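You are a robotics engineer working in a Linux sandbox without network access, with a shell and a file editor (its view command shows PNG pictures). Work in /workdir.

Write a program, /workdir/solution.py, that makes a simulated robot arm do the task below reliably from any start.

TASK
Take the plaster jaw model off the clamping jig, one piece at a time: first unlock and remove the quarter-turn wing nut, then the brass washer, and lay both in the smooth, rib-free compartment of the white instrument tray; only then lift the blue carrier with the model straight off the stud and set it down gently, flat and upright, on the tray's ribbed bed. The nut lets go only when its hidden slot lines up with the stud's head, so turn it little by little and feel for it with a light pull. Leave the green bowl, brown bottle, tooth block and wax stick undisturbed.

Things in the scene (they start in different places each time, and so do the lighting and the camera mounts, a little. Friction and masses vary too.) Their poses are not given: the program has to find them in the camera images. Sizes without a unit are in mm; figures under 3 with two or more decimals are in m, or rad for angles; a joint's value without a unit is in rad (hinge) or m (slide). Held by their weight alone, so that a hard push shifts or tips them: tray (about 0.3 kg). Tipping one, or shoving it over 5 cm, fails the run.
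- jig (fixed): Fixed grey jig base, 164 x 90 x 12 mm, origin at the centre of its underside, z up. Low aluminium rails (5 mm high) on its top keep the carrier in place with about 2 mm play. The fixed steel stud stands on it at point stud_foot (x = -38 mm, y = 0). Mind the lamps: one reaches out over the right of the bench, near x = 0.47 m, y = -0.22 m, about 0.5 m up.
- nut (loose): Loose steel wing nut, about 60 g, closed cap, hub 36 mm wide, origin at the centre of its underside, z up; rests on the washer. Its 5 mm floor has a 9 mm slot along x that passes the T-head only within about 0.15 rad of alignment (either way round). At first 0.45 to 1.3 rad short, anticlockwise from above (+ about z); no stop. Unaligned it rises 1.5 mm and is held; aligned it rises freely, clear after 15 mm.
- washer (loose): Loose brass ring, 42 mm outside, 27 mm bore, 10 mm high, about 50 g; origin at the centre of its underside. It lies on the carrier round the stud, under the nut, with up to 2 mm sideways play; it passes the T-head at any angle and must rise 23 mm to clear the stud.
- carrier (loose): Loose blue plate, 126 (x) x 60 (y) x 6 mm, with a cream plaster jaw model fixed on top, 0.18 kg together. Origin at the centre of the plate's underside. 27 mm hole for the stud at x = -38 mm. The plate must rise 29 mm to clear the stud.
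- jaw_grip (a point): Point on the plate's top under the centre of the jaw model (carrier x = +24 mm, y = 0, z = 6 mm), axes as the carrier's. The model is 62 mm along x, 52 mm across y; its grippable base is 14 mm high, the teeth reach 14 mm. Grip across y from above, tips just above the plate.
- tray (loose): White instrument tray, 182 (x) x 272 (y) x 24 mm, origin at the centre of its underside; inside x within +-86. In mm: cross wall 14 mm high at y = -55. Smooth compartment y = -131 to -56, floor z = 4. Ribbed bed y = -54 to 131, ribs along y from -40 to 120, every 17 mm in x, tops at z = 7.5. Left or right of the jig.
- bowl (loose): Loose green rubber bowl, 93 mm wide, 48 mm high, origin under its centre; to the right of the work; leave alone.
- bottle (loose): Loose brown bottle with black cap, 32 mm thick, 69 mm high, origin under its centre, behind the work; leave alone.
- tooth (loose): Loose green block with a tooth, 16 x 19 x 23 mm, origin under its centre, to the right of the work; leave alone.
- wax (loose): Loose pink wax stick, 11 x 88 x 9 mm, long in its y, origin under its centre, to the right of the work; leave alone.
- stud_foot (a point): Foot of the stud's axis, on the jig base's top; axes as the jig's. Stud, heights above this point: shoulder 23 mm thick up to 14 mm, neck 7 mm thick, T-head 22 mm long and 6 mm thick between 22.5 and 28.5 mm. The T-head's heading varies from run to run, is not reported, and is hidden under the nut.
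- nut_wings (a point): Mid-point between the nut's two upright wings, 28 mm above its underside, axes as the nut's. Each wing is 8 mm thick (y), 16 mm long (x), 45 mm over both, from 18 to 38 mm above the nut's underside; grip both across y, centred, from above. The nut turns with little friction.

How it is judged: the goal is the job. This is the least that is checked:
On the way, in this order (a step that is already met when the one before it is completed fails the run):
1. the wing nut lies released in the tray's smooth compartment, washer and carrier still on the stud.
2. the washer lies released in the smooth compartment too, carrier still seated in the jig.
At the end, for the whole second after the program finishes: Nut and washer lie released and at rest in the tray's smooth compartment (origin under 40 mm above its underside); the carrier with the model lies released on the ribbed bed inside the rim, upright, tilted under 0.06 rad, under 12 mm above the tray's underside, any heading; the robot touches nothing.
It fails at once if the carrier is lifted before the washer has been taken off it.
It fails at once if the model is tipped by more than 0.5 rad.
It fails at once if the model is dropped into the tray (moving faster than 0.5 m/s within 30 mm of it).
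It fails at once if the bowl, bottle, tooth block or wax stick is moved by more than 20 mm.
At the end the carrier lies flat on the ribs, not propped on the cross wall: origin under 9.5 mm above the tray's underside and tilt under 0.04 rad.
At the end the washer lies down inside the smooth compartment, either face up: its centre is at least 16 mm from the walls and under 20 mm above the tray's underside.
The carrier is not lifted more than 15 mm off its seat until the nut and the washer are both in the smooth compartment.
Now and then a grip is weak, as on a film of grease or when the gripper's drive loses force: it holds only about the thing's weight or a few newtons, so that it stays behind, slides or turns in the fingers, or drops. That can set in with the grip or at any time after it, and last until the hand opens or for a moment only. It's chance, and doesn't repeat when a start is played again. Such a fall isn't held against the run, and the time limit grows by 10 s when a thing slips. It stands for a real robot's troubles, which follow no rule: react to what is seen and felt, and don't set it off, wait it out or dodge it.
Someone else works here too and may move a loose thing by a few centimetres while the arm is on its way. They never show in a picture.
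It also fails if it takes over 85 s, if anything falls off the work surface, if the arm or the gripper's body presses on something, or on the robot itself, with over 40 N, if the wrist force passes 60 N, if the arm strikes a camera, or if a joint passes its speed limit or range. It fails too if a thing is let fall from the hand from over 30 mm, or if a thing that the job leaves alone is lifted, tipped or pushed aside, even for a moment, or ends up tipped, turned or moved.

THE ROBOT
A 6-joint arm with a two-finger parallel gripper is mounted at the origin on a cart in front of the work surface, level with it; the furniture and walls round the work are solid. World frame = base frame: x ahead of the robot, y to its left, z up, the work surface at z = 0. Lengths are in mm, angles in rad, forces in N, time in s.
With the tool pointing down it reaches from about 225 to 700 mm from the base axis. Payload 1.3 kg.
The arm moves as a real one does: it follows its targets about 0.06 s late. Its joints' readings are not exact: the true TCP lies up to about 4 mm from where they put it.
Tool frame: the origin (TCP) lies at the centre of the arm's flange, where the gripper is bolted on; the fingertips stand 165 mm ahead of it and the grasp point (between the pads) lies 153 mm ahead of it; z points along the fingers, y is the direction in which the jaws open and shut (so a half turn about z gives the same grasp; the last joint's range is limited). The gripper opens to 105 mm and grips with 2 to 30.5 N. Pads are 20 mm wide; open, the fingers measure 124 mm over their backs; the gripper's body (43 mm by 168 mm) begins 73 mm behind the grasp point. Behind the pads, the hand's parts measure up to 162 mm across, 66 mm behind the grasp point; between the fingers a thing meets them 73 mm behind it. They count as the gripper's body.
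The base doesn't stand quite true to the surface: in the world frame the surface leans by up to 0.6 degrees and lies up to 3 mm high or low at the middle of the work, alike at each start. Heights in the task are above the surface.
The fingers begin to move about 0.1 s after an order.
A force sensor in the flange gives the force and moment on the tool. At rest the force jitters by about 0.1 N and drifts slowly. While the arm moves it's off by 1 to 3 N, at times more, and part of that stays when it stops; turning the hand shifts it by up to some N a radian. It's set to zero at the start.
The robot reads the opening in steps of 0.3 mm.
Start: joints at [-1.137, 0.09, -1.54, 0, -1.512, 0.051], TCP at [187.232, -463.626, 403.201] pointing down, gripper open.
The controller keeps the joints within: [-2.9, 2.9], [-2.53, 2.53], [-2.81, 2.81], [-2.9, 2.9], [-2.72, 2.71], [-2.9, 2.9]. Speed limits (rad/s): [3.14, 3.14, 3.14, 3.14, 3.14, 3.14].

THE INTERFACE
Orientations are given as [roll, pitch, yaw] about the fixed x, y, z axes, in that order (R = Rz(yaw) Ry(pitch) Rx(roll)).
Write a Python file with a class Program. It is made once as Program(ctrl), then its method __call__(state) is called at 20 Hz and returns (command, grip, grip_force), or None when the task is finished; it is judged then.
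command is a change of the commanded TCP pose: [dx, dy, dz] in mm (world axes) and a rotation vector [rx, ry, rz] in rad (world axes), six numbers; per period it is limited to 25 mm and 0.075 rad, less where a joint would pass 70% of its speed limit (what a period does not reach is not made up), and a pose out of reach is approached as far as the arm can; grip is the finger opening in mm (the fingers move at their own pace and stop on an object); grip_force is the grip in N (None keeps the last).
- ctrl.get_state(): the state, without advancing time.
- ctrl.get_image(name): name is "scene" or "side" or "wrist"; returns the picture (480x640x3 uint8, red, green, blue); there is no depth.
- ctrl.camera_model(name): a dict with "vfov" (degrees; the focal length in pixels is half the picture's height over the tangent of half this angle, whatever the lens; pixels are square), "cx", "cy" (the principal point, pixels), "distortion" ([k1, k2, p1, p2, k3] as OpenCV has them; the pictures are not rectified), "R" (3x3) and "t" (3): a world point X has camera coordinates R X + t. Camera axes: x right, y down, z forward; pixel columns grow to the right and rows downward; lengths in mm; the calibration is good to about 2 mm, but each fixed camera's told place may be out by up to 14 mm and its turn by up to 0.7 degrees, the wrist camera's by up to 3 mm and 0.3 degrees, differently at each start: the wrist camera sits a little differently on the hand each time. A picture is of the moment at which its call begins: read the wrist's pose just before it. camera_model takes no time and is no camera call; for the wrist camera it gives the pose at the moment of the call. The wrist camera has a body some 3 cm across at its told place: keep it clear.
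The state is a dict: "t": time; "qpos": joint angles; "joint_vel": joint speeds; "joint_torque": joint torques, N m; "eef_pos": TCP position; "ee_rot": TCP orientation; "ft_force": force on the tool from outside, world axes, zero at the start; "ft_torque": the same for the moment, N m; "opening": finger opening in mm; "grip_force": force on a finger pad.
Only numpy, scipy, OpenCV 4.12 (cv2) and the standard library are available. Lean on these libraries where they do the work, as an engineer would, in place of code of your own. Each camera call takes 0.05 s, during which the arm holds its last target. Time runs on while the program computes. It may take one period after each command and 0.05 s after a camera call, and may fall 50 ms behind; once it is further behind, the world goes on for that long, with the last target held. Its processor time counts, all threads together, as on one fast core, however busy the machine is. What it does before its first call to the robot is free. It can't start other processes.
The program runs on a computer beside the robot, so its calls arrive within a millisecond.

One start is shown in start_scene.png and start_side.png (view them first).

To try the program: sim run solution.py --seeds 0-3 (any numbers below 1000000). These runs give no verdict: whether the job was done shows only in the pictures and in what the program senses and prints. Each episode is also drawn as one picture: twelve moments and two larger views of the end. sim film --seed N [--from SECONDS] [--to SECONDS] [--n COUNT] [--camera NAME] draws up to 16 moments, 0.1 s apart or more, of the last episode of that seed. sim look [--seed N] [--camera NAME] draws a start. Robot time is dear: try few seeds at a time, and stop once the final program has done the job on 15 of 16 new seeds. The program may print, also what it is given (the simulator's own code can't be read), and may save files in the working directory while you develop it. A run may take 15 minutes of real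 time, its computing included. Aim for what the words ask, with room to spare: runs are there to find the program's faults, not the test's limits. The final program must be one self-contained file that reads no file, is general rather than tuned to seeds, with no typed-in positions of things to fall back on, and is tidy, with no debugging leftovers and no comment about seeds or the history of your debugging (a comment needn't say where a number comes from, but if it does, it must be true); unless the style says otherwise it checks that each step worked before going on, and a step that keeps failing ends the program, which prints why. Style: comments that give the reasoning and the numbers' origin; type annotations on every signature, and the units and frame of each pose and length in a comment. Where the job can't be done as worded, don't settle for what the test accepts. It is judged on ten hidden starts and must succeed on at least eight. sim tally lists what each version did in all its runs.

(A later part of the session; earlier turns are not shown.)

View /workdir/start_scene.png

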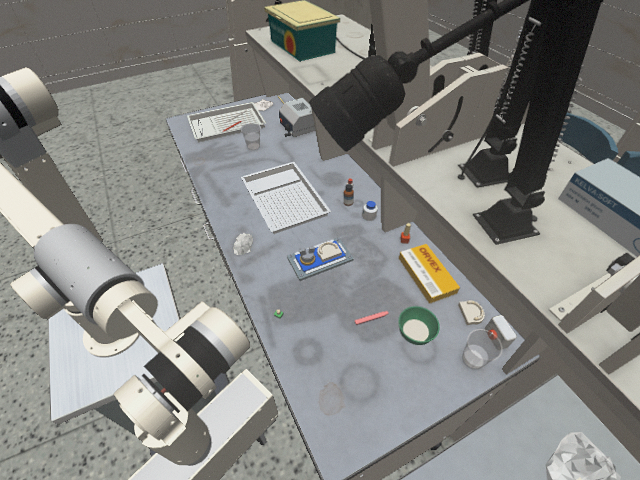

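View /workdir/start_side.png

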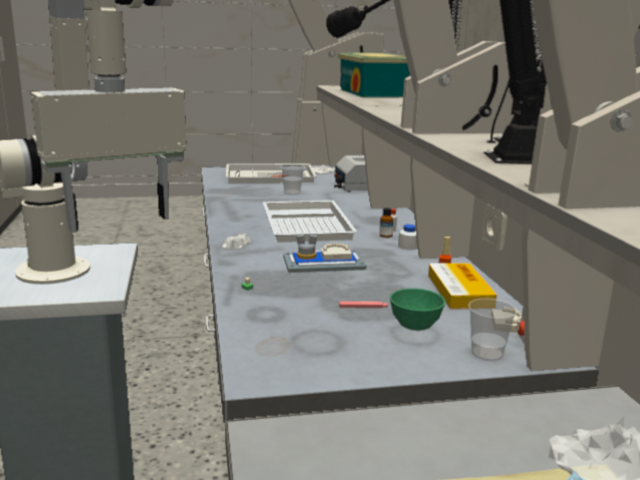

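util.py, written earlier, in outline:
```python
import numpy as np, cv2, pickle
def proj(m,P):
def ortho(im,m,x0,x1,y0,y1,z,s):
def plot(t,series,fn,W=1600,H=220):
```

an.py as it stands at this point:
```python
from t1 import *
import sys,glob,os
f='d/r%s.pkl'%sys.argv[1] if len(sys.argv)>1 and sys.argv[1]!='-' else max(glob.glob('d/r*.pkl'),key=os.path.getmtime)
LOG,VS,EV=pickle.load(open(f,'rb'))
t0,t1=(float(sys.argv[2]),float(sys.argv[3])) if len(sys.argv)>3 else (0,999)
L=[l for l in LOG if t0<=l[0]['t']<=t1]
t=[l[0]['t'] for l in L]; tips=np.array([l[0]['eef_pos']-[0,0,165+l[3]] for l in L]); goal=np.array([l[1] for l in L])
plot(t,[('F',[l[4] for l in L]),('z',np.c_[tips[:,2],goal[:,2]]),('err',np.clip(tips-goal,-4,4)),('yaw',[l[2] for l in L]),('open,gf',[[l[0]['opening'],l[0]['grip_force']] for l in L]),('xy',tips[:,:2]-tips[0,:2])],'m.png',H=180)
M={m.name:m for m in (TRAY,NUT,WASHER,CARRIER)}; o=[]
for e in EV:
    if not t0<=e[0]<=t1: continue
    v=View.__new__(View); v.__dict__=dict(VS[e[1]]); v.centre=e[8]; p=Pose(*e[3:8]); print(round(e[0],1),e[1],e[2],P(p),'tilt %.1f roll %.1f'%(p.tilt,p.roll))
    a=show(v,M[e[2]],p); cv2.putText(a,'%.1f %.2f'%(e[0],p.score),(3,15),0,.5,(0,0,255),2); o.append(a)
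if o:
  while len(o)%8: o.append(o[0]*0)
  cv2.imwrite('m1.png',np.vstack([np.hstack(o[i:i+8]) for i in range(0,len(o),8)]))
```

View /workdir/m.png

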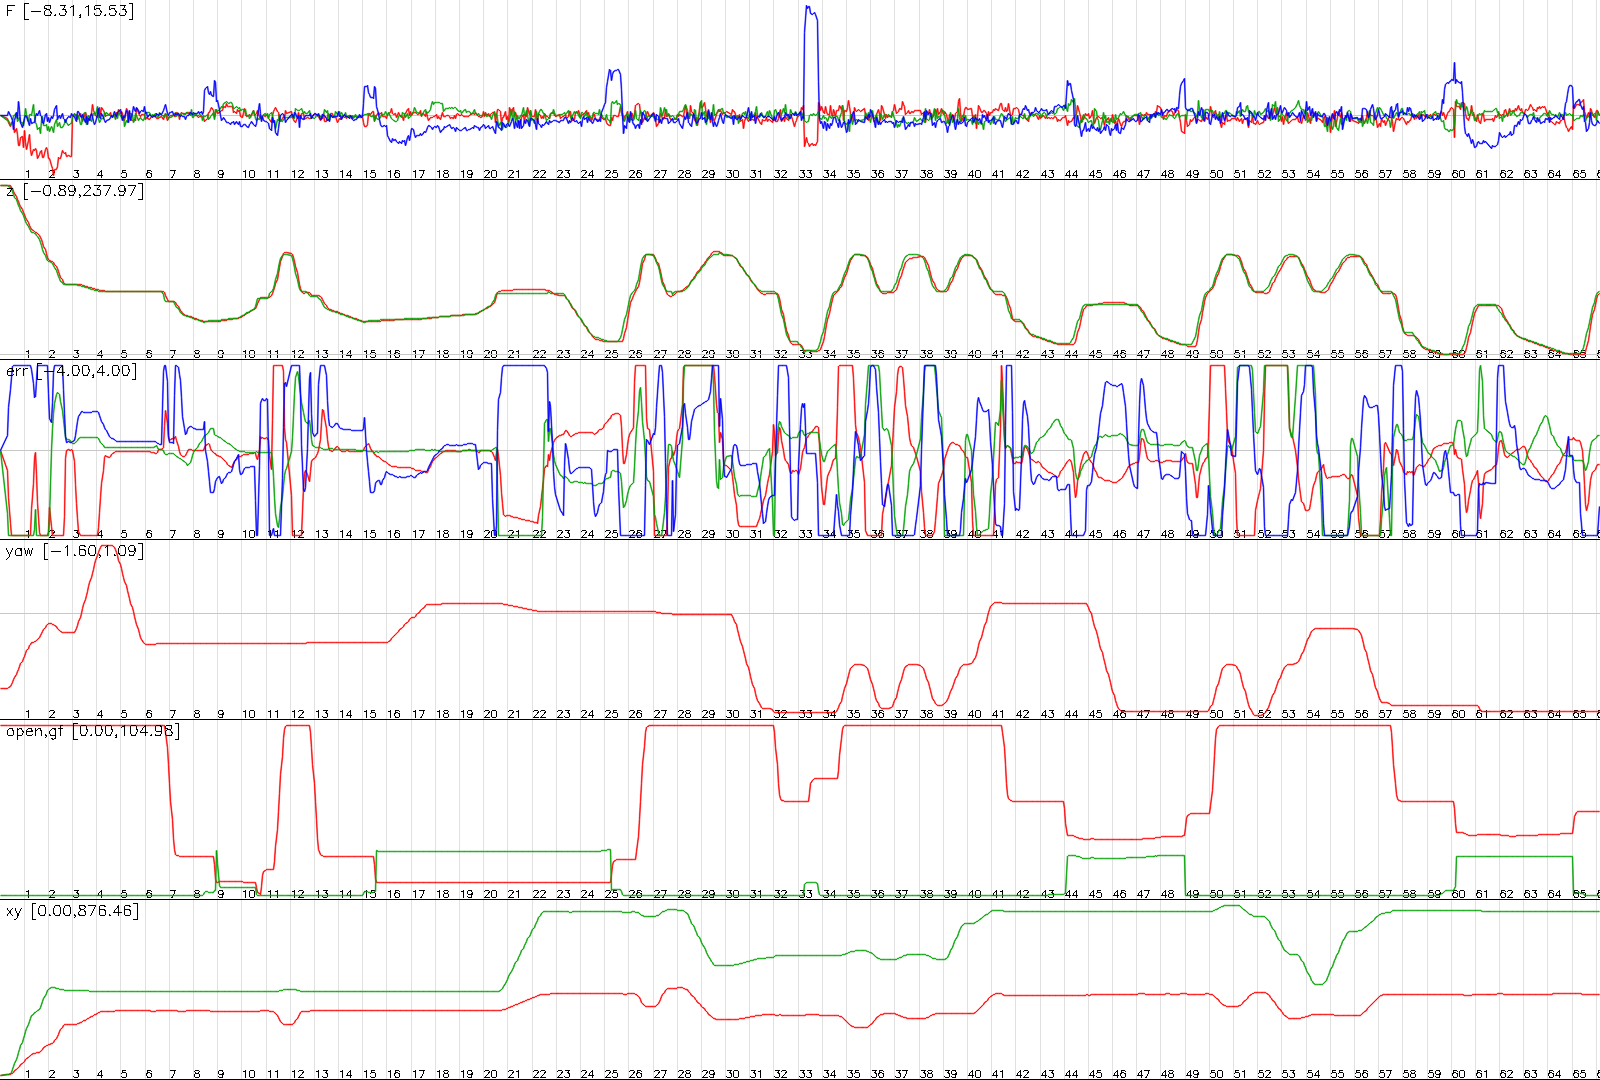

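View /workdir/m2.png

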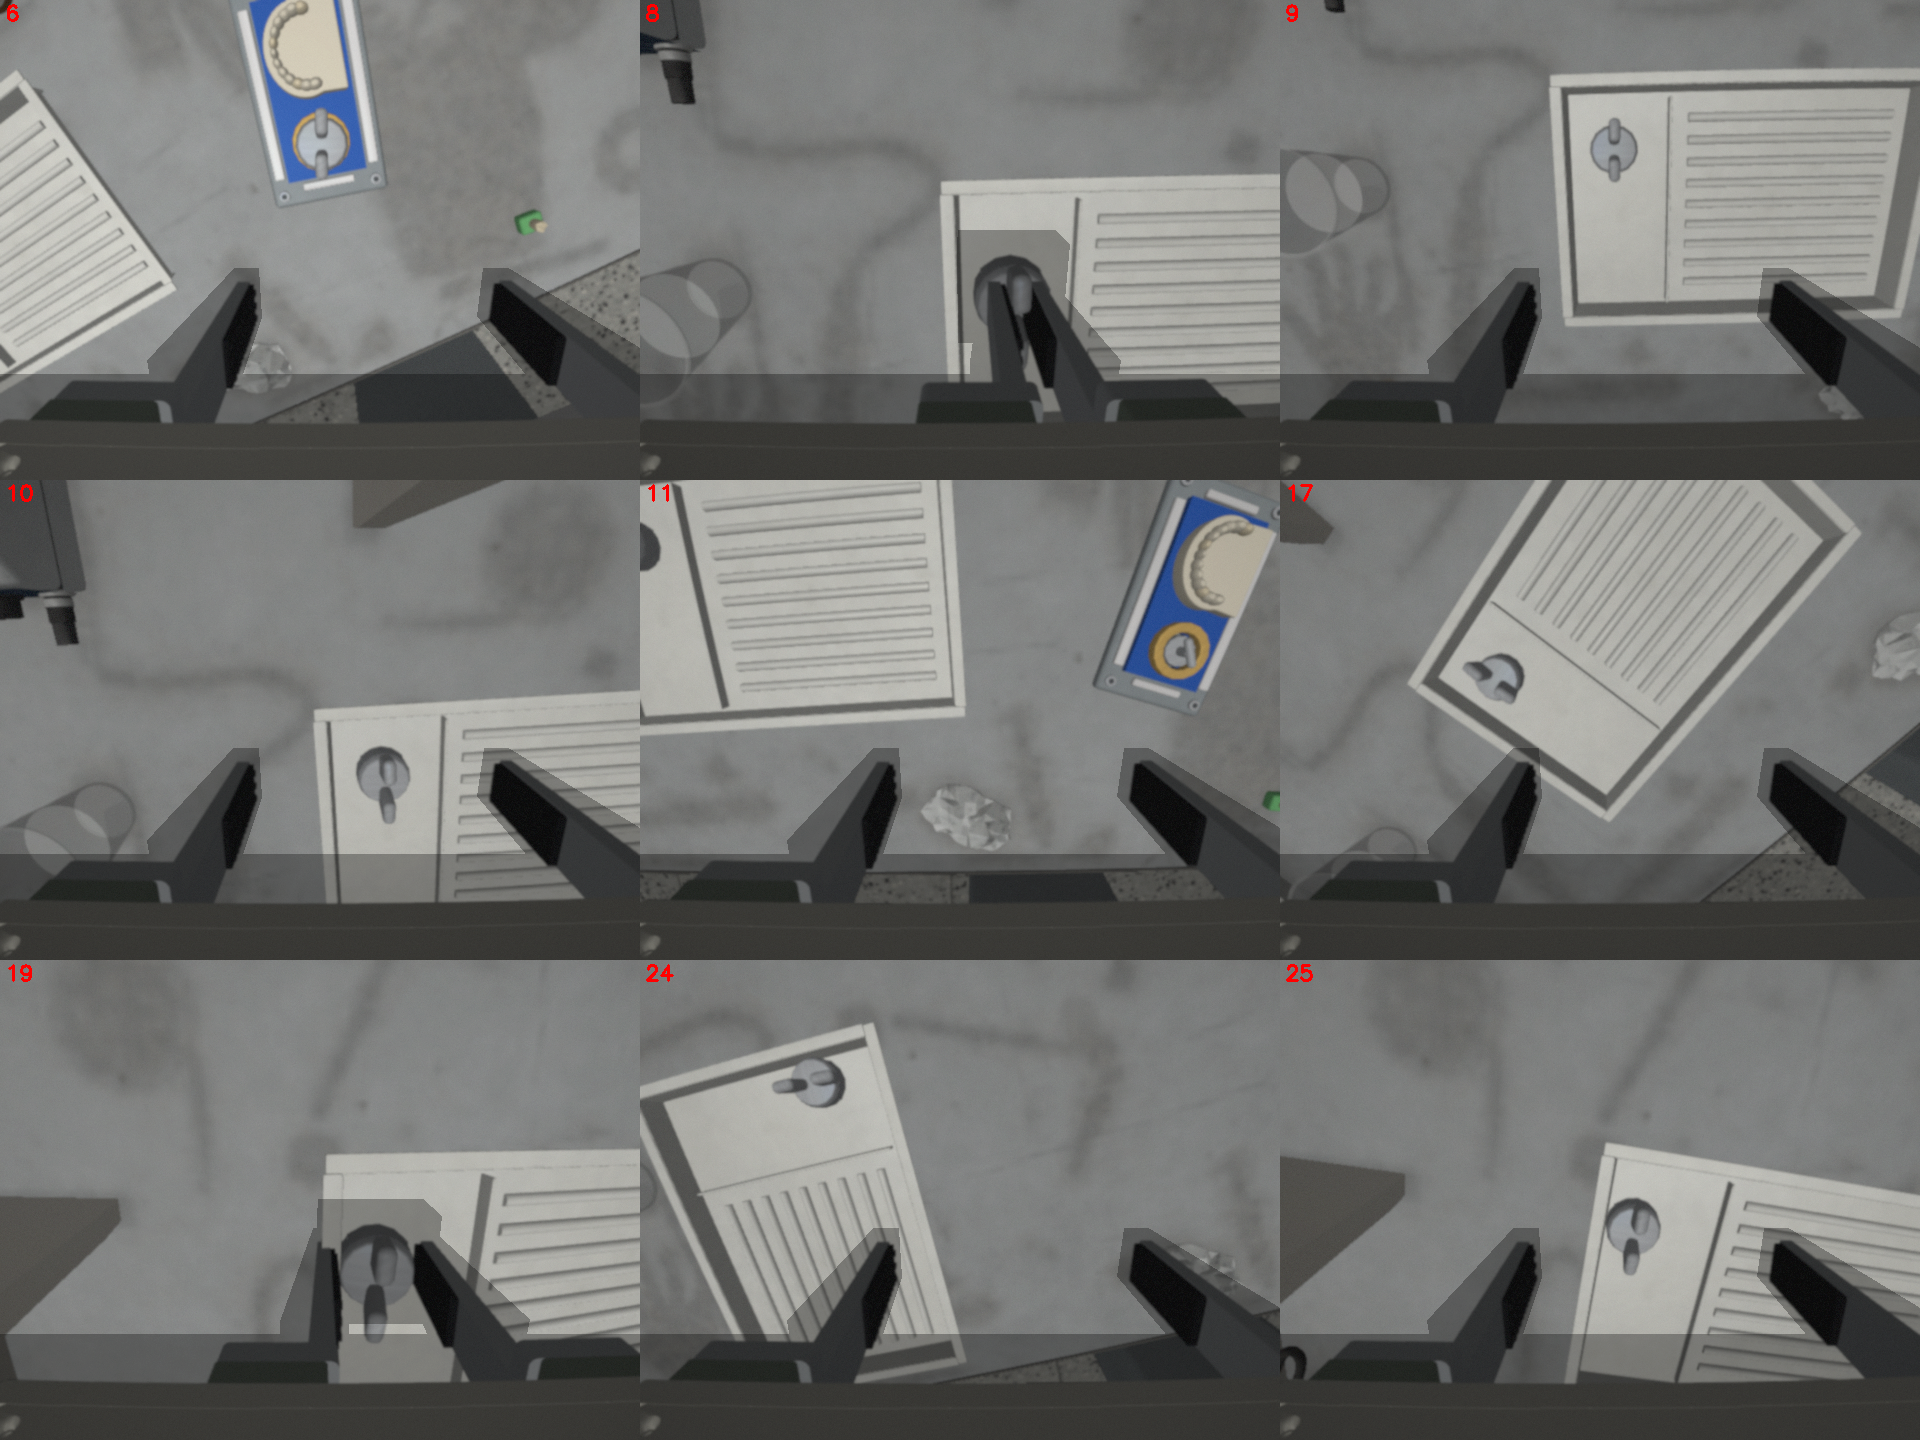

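```bash
cd /workdir; python3 -c "
from util import *
import glob
LOG,VS,EV=pickle.load(open(glob.glob('d/r*.pkl')[0],'rb'))
for l in LOG:
  s=l[0]
  if 8.1<s['t']<9.3 or 14.7<s['t']<16.2 or 19.6<s['t']<23.3: print('%.2f'%s['t'],l[1],s['eef_pos']-[0,0,165+l[3]]-l[1],l[4],round(s['opening'],1),round(s['grip_force'],1),s['ee_rot'][:2])
"; python3 an.py - 6 26 >/dev/null
```

View /workdir/m.png

```text
8.12 [517.307 -34.436  49.041] [-0.045  0.049  0.987] [0.094 0.235 0.315] 24.0 0.0 [ 3.142 -0.   ]
8.17 [517.31  -34.525  48.441] [-0.04   0.136  0.98 ] [-0.115  0.031  0.259] 24.0 0.0 [ 3.142 -0.   ]
8.22 [517.311 -34.615  47.841] [-0.033  0.226  0.966] [-0.219  0.006  0.524] 24.0 0.0 [ 3.142 -0.   ]
8.27 [517.31  -34.704  47.241] [-0.024  0.319  0.958] [-0.103  0.109  0.303] 24.0 0.0 [ 3.142 -0.   ]
8.32 [517.307 -34.794  46.641] [-0.016  0.41   0.953] [-0.115  0.     0.597] 24.0 0.0 [ 3.142 -0.   ]
8.37 [517.302 -34.885  46.041] [-0.011  0.498  0.946] [-0.057 -0.633  0.206] 24.0 0.0 [ 3.142 -0.   ]
8.42 [517.298 -34.975  45.441] [-0.004  0.588  0.944] [-0.264 -0.035  0.605] 24.0 0.1 [ 3.142 -0.   ]
8.47 [517.293 -35.065  44.841] [0.133 0.672 1.352] [-0.798 -0.141  3.601] 24.0 1.6 [-3.141 -0.   ]
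8.52 [517.293 -35.065  46.192] [ 0.214  0.672 -0.017] [-0.669 -0.045  3.815] 24.0 1.9 [-3.141 -0.001]
8.57 [517.235 -35.153  46.517] [ 0.273  0.759 -0.519] [-0.417  0.132  4.084] 24.0 1.9 [-3.141 -0.001]
8.62 [517.176 -35.241  47.017] [ 0.316  0.846 -0.994] [ 0.46  -0.503  3.27 ] 24.0 1.5 [-3.141 -0.001]
8.67 [517.122 -35.329  47.517] [ 0.241  0.941 -1.494] [ 0.523 -0.351  2.913] 24.0 1.5 [3.141 0.   ]
8.72 [517.099 -35.419  48.017] [ 0.092  1.03  -1.994] [ 0.89  -0.175  3.439] 24.0 1.5 [3.141 0.002]
8.77 [517.099 -35.419  48.017] [-0.045  1.03  -1.99 ] [1.15  0.016 2.813] 24.0 1.5 [3.14  0.003]
8.82 [517.099 -35.419  48.017] [-0.104  1.005 -1.99 ] [0.666 0.502 2.669] 24.0 1.5 [3.14  0.003]
8.87 [517.099 -35.419  48.017] [-0.188  0.748 -1.817] [-0.318 -0.495  5.01 ] 19.1 2.8 [3.139 0.003]
8.92 [517.099 -35.419  48.017] [-0.178  0.659 -1.471] [0.356 0.81  4.659] 10.0 2.5 [3.14  0.003]
8.97 [517.099 -35.419  48.017] [-0.24   0.664 -1.37 ] [0.9   0.694 2.031] 7.8 27.7 [3.14  0.003]
9.02 [517.099 -35.419  48.017] [-0.248  0.658 -1.312] [0.32  0.569 2.191] 7.8 19.6 [3.14  0.003]
9.07 [517.099 -35.419  48.017] [-0.285  0.603 -1.251] [0.469 0.877 0.856] 8.1 5.8 [3.14  0.003]
9.12 [517.099 -35.419  48.267] [-0.313  0.566 -1.445] [0.571 1.044 0.012] 8.1 4.6 [3.14  0.002]
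9.17 [517.099 -35.419  48.508] [-0.353  0.523 -1.564] [ 0.786  1.247 -0.647] 8.1 4.5 [3.14  0.002]
9.22 [517.099 -35.419  48.709] [-0.41   0.485 -1.521] [ 0.737  1.088 -0.594] 8.1 4.6 [3.14  0.002]
9.27 [517.099 -35.419  48.914] [-0.466  0.455 -1.412] [ 1.245  1.732 -0.268] 8.1 4.7 [3.141 0.002]
14.74 [519.002 -35.125  48.791] [-0.05  -0.001  0.936] [-0.198 -0.087 -0.574] 24.0 0.0 [-3.142  0.   ]
14.79 [519.003 -35.123  48.191] [-0.047 -0.005  0.934] [-0.048 -0.05  -0.2  ] 24.0 0.0 [-3.142 -0.   ]
14.84 [519.003 -35.121  47.591] [-0.049 -0.009  0.933] [-0.277 -0.081 -0.277] 24.0 0.0 [-3.142  0.   ]
14.89 [519.004 -35.118  46.991] [-0.05  -0.011  0.935] [-0.051 -0.233  0.121] 24.0 0.0 [-3.142  0.   ]
14.94 [519.005 -35.115  46.391] [-0.05  -0.014  0.932] [-0.173 -0.307 -0.241] 24.0 0.0 [-3.142  0.   ]
14.99 [519.005 -35.112  45.791] [-0.051 -0.016  0.933] [-0.074  0.155 -0.051] 24.0 0.0 [3.142 0.   ]
15.04 [519.006 -35.11   45.191] [-0.039 -0.021  0.989] [-0.944 -0.031  1.668] 24.0 1.2 [ 3.142 -0.   ]
15.09 [519.003 -35.107  44.591] [ 0.112 -0.035  1.53 ] [-1.473  0.201  4.155] 24.0 2.0 [-3.141 -0.001]
15.14 [519.003 -35.107  46.121] [ 0.197 -0.043 -0.012] [-1.456  0.231  4.074] 24.0 2.1 [-3.141 -0.001]
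15.19 [518.942 -35.099  46.621] [ 0.258 -0.056 -0.518] [-1.229  0.296  4.235] 24.0 2.1 [-3.141 -0.001]
15.24 [518.881 -35.09   47.121] [ 0.295 -0.064 -0.992] [0.319 0.04  3.296] 24.0 1.7 [-3.141 -0.001]
15.29 [518.827 -35.081  47.621] [ 0.215 -0.069 -1.491] [0.344 0.209 2.971] 24.0 1.6 [3.141 0.   ]
15.34 [518.805 -35.073  48.121] [ 0.06  -0.068 -1.999] [ 0.19  -0.055  2.531] 24.0 1.5 [3.141 0.002]
15.39 [518.805 -35.073  48.121] [-0.072 -0.059 -1.999] [ 0.532 -0.111  2.526] 24.0 1.4 [3.14  0.003]
15.44 [518.805 -35.073  48.121] [-0.112 -0.055 -1.998] [0.556 0.181 2.421] 24.0 1.4 [3.14  0.003]
15.49 [518.805 -35.073  48.121] [-0.232 -0.099 -1.905] [-0.861 -0.68   4.07 ] 19.1 2.3 [3.139 0.004]
15.54 [518.805 -35.073  48.121] [-0.222 -0.078 -1.58 ] [-0.256 -0.002  3.848] 10.0 2.4 [3.14  0.003]
15.59 [518.805 -35.073  48.121] [-0.309 -0.091 -1.477] [ 0.059 -0.448  1.329] 7.8 27.2 [3.14  0.003]
15.64 [518.805 -35.073  48.121] [-0.323 -0.095 -1.458] [ 0.492 -0.467  0.344] 7.8 27.1 [3.14  0.003]
15.69 [518.805 -35.073  48.121] [-0.357 -0.09  -1.443] [ 0.189 -0.352 -0.487] 7.8 27.0 [3.14  0.003]
15.74 [518.805 -35.073  48.331] [-0.396 -0.087 -1.627] [ 0.363 -0.186 -1.162] 7.8 27.0 [3.14  0.003]
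15.79 [518.805 -35.073  48.502] [-0.446 -0.085 -1.616] [ 0.446  0.156 -1.57 ] 7.8 27.0 [3.14  0.003]
15.84 [518.805 -35.073  48.647] [-0.483 -0.084 -1.455] [-0.13   0.137 -1.497] 7.8 27.0 [3.14  0.003]
15.89 [518.805 -35.073  48.798] [-0.518 -0.086 -1.279] [-0.041  0.112 -1.335] 7.8 27.0 [3.14  0.003]
15.94 [518.805 -35.073  48.958] [-0.55  -0.083 -1.125] [-0.079  0.645 -1.474] 7.8 27.0 [3.14  0.002]
15.99 [518.805 -35.073  49.109] [-0.583 -0.083 -0.99 ] [-0.374  0.346 -1.309] 7.8 27.0 [3.14  0.002]
16.04 [518.805 -35.073  49.271] [-0.65  -0.082 -1.059] [ 0.221  0.017 -2.822] 7.8 26.9 [3.14  0.002]
16.09 [518.805 -35.073  49.341] [-0.69  -0.082 -1.096] [ 0.323  0.437 -3.103] 7.8 26.8 [3.14  0.002]
16.14 [518.805 -35.073  49.395] [-0.732 -0.082 -1.134] [ 0.447 -0.102 -3.549] 7.8 26.8 [3.14  0.003]
16.19 [518.805 -35.073  49.422] [-0.755 -0.084 -1.158] [ 1.022 -0.401 -3.741] 7.8 26.8 [3.14  0.003]
19.64 [518.797 -34.977  56.411] [-0.012 -0.036  0.265] [ 0.23   0.848 -1.418] 7.8 27.0 [ 3.141 -0.   ]
19.69 [518.797 -34.977  56.566] [-0.014 -0.037  0.241] [ 0.427  0.258 -1.465] 7.8 27.0 [ 3.141 -0.   ]
19.74 [518.797 -34.977  57.566] [-0.054 -0.042 -0.56 ] [-0.009  0.167 -1.582] 7.8 27.0 [3.141 0.   ]
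19.79 [518.797 -34.977  58.566] [-0.123 -0.039 -0.92 ] [-0.147  0.257 -1.685] 7.8 27.0 [3.142 0.001]
19.84 [518.797 -34.977  59.566] [-0.101 -0.044 -0.88 ] [-0.042  0.087 -2.101] 7.8 27.0 [3.141 0.   ]
19.89 [518.797 -34.977  60.566] [-0.045 -0.045 -0.73 ] [-0.18   0.046 -1.602] 7.8 27.0 [3.141 0.   ]
19.94 [518.797 -34.977  61.566] [-0.007 -0.041 -0.617] [-0.059  0.097 -1.576] 7.8 27.0 [ 3.141 -0.   ]
19.99 [518.797 -34.977  62.566] [-0.002 -0.042 -0.571] [ 0.596  0.174 -1.261] 7.8 27.0 [ 3.141 -0.   ]
20.04 [518.797 -34.977  63.566] [-0.007 -0.04  -0.567] [-0.149  0.366 -1.36 ] 7.8 27.0 [ 3.141 -0.   ]
20.09 [518.797 -34.977  64.566] [-0.024 -0.045 -0.59 ] [ 0.489  0.374 -1.758] 7.8 27.0 [ 3.141 -0.   ]
20.14 [518.797 -34.977  65.566] [-0.032 -0.044 -0.604] [ 0.096 -0.128 -1.629] 7.8 27.0 [ 3.141 -0.   ]
20.19 [518.797 -34.977  66.566] [-0.04  -0.041 -0.628] [ 0.341  0.013 -1.386] 7.8 27.0 [ 3.141 -0.   ]
20.24 [518.797 -34.977  67.566] [-0.043 -0.044 -0.638] [-0.124 -0.15  -1.817] 7.8 27.0 [ 3.141 -0.   ]
20.29 [518.797 -34.977  68.566] [-0.048 -0.039 -0.652] [ 0.156 -0.13  -1.732] 7.8 27.0 [ 3.141 -0.   ]
20.34 [518.797 -34.977  69.566] [-0.051 -0.039 -0.659] [ 0.329 -0.48  -1.618] 7.8 27.0 [3.141 0.   ]
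20.39 [518.797 -34.977  72.305] [-0.121  0.001 -2.287] [ 0.442  0.006 -1.57 ] 7.8 27.0 [3.142 0.001]
20.44 [518.797 -34.977  77.783] [-0.356  0.066 -5.571] [ 0.502  0.527 -2.205] 7.8 27.0 [-3.141  0.002]
20.49 [518.797 -34.977  83.261] [-0.482  0.099 -6.601] [-0.884 -0.046 -2.463] 7.8 27.0 [-3.141  0.003]
20.54 [518.797 -34.977  86.   ] [-0.152  0.114 -3.555] [ 0.08   0.268 -0.827] 7.8 27.0 [3.142 0.001]
20.59 [519.222 -32.952  86.   ] [ 0.008 -1.701  0.898] [ 0.86  -0.383 -1.056] 7.8 27.0 [ 3.141 -0.003]
20.64 [520.072 -28.902  86.   ] [-0.286 -4.127  2.37 ] [ 0.819 -1.516 -1.708] 7.8 27.0 [ 3.141 -0.004]
20.69 [521.346 -22.828  86.   ] [-1.189 -6.516  2.725] [ 0.595 -0.975 -1.745] 7.8 27.0 [ 3.141 -0.004]
20.74 [523.046 -14.728  86.   ] [-1.992 -8.726  3.43 ] [-1.231 -1.472 -2.097] 7.8 27.0 [ 3.14  -0.006]
20.79 [525.17   -4.603  86.   ] [ -2.531 -10.85    3.892] [-0.26  -1.873 -0.965] 7.8 27.0 [ 3.14  -0.006]
20.84 [527.719   7.546  86.   ] [ -3.02  -12.994   4.098] [-0.306 -1.208 -1.078] 7.8 27.0 [ 3.141 -0.007]
20.89 [530.268  19.696  86.   ] [ -3.12  -13.341   4.202] [ 0.547 -1.66  -1.665] 7.8 27.0 [ 3.141 -0.007]
20.94 [532.817  31.845  86.   ] [ -3.095 -13.052   4.268] [-0.586 -1.642 -1.255] 7.8 27.0 [ 3.141 -0.007]
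20.99 [535.365  43.995  86.   ] [ -3.08  -12.768   4.311] [-0.089 -1.547 -1.045] 7.8 27.0 [ 3.141 -0.007]
21.04 [537.914  56.144  86.   ] [ -3.089 -12.596   4.343] [-1.107 -0.973 -1.197] 7.8 27.0 [ 3.141 -0.007]
21.09 [540.463  68.294  86.   ] [ -3.104 -12.503   4.369] [ 1.17  -0.631 -1.576] 7.8 27.0 [ 3.141 -0.007]
21.14 [543.012  80.443  86.   ] [ -3.123 -12.463   4.401] [ 0.159  0.817 -0.845] 7.8 27.0 [-3.142 -0.007]
21.19 [545.561  92.593  86.   ] [ -3.139 -12.441   4.435] [ 0.926 -0.548 -0.364] 7.8 27.0 [-3.141 -0.007]
21.24 [548.11  104.742  86.   ] [ -3.154 -12.433   4.475] [ 1.123 -0.522 -0.782] 7.8 27.0 [-3.141 -0.007]
21.29 [550.659 116.892  86.   ] [ -3.167 -12.429   4.523] [-0.178  0.609 -1.743] 7.8 27.0 [-3.141 -0.007]
21.34 [553.208 129.041  86.   ] [ -3.183 -12.43    4.563] [ 0.468 -0.764 -0.77 ] 7.8 27.0 [-3.141 -0.007]
21.39 [555.757 141.191  86.   ] [ -3.197 -12.431   4.608] [-0.522  0.036 -1.621] 7.8 27.0 [-3.141 -0.007]
21.44 [558.306 153.34   86.   ] [ -3.211 -12.439   4.655] [-1.091 -0.392 -0.635] 7.8 27.0 [-3.14  -0.007]
21.49 [560.855 165.49   86.   ] [ -3.227 -12.435   4.702] [-0.874 -0.425 -1.761] 7.8 27.0 [-3.14  -0.007]
21.54 [563.404 177.639  86.   ] [ -3.242 -12.437   4.753] [-0.902 -0.019 -0.464] 7.8 27.0 [-3.14  -0.007]
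21.59 [565.953 189.789  86.   ] [ -3.255 -12.445   4.802] [-0.244 -0.006 -1.733] 7.8 27.0 [-3.14  -0.007]
21.64 [568.502 201.938  86.   ] [ -3.269 -12.445   4.861] [ 0.219  1.139 -1.341] 7.8 27.0 [-3.14  -0.007]
21.69 [571.051 214.088  86.   ] [ -3.282 -12.448   4.909] [-1.003 -0.01  -0.612] 7.8 27.0 [-3.14  -0.007]
21.74 [573.599 226.237  86.   ] [ -3.298 -12.453   4.969] [ 0.225  0.116 -1.132] 7.8 27.0 [-3.14  -0.007]
21.79 [576.148 238.387  86.   ] [ -3.31  -12.454   5.029] [-0.161  0.729 -0.544] 7.8 27.0 [-3.139 -0.007]
21.84 [578.697 250.536  86.   ] [ -3.326 -12.454   5.086] [ 1.181  0.094 -0.663] 7.8 27.0 [-3.139 -0.007]
21.89 [581.246 262.686  86.   ] [ -3.34  -12.459   5.147] [ 0.191 -1.411 -1.579] 7.8 27.0 [-3.139 -0.007]
21.94 [583.795 274.835  86.   ] [ -3.355 -12.459   5.212] [ 0.669  0.707 -0.321] 7.8 27.0 [-3.139 -0.007]
21.99 [586.344 286.985  86.   ] [ -3.371 -12.465   5.277] [-0.03  -0.693 -0.455] 7.8 27.0 [-3.139 -0.007]
22.04 [588.893 299.134  86.   ] [ -3.384 -12.471   5.345] [-0.139 -0.421 -0.523] 7.8 27.0 [-3.139 -0.007]
22.09 [591.442 311.284  86.   ] [ -3.402 -12.47    5.415] [-0.093 -1.028 -0.716] 7.8 27.0 [-3.139 -0.006]
22.14 [593.991 323.434  86.   ] [ -3.419 -12.475   5.493] [ 0.839 -0.056 -1.203] 7.8 27.0 [-3.139 -0.006]
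22.19 [596.54  335.583  86.   ] [ -3.433 -12.48    5.58 ] [ 0.075  0.612 -1.992] 7.8 27.0 [-3.138 -0.006]
22.24 [599.089 347.733  86.   ] [ -3.449 -12.482   5.666] [-0.885 -0.539 -0.419] 7.8 27.0 [-3.138 -0.006]
22.29 [601.213 357.857  86.   ] [ -3.084 -10.62    5.729] [ 0.247  0.27  -1.052] 7.8 27.0 [-3.138 -0.007]
22.34 [602.912 365.957  86.   ] [-2.642 -8.069  5.66 ] [ 0.1    0.87  -1.313] 7.8 27.0 [-3.138 -0.007]
22.39 [604.187 372.032  86.   ] [-2.234 -5.549  5.442] [-0.326  0.845 -1.65 ] 7.8 27.0 [-3.138 -0.007]
22.44 [605.036 376.081  86.   ] [-1.822 -3.172  5.171] [-0.147  0.596 -1.269] 7.8 27.0 [-3.138 -0.007]
22.49 [605.461 378.106  86.   ] [-1.378 -0.898  4.922] [-0.367  0.264 -1.416] 7.8 27.0 [-3.138 -0.006]
22.54 [605.461 378.106  86.   ] [-0.878  1.262  4.533] [ 0.272  0.145 -1.242] 7.8 27.0 [-3.138 -0.006]
22.59 [605.461 378.106  86.   ] [-0.741  1.44   3.843] [-0.128 -0.71  -0.769] 7.8 27.0 [-3.139 -0.005]
22.64 [605.461 378.106  86.   ] [-0.768  1.454  3.656] [-0.169 -0.506 -1.097] 7.8 27.0 [-3.139 -0.004]
22.69 [604.885 379.197  88.742] [-0.203  0.377  0.866] [-0.284 -0.386 -1.182] 7.8 27.0 [-3.139 -0.004]
22.74 [605.269 378.47   86.914] [-0.49   1.024  2.296] [-0.397 -0.43  -0.648] 7.8 27.0 [-3.139 -0.004]
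22.79 [605.461 378.106  86.   ] [-0.164  0.997  2.033] [ 0.362  0.382 -0.926] 7.8 27.0 [-3.139 -0.005]
22.84 [605.461 378.106  86.   ] [0.183 0.321 0.301] [ 0.433  0.364 -0.863] 7.8 27.0 [-3.139 -0.004]
22.89 [605.461 378.106  86.   ] [ 0.337 -0.195 -1.014] [ 0.49   0.854 -0.725] 7.8 27.0 [-3.14  -0.002]
22.94 [605.461 378.106  86.   ] [ 0.433 -0.477 -1.72 ] [ 0.015  0.404 -0.652] 7.8 27.0 [-3.141 -0.002]
22.99 [605.461 378.106  86.   ] [ 0.518 -0.675 -2.088] [-0.065  0.033 -0.651] 7.8 27.0 [-3.141 -0.001]
23.15 [605.461 378.106  86.   ] [ 0.682 -1.113 -2.716] [ 0.161  0.005 -0.907] 7.8 27.0 [-3.141 -0.001]
23.20 [605.461 378.106  86.   ] [ 0.704 -1.202 -2.87 ] [-0.428  0.191 -0.733] 7.8 27.0 [-3.141 -0.001]
23.25 [605.461 378.106  86.   ] [ 0.718 -1.27  -2.993] [-0.091  0.176 -0.673] 7.8 27.0 [-3.142 -0.   ]
```

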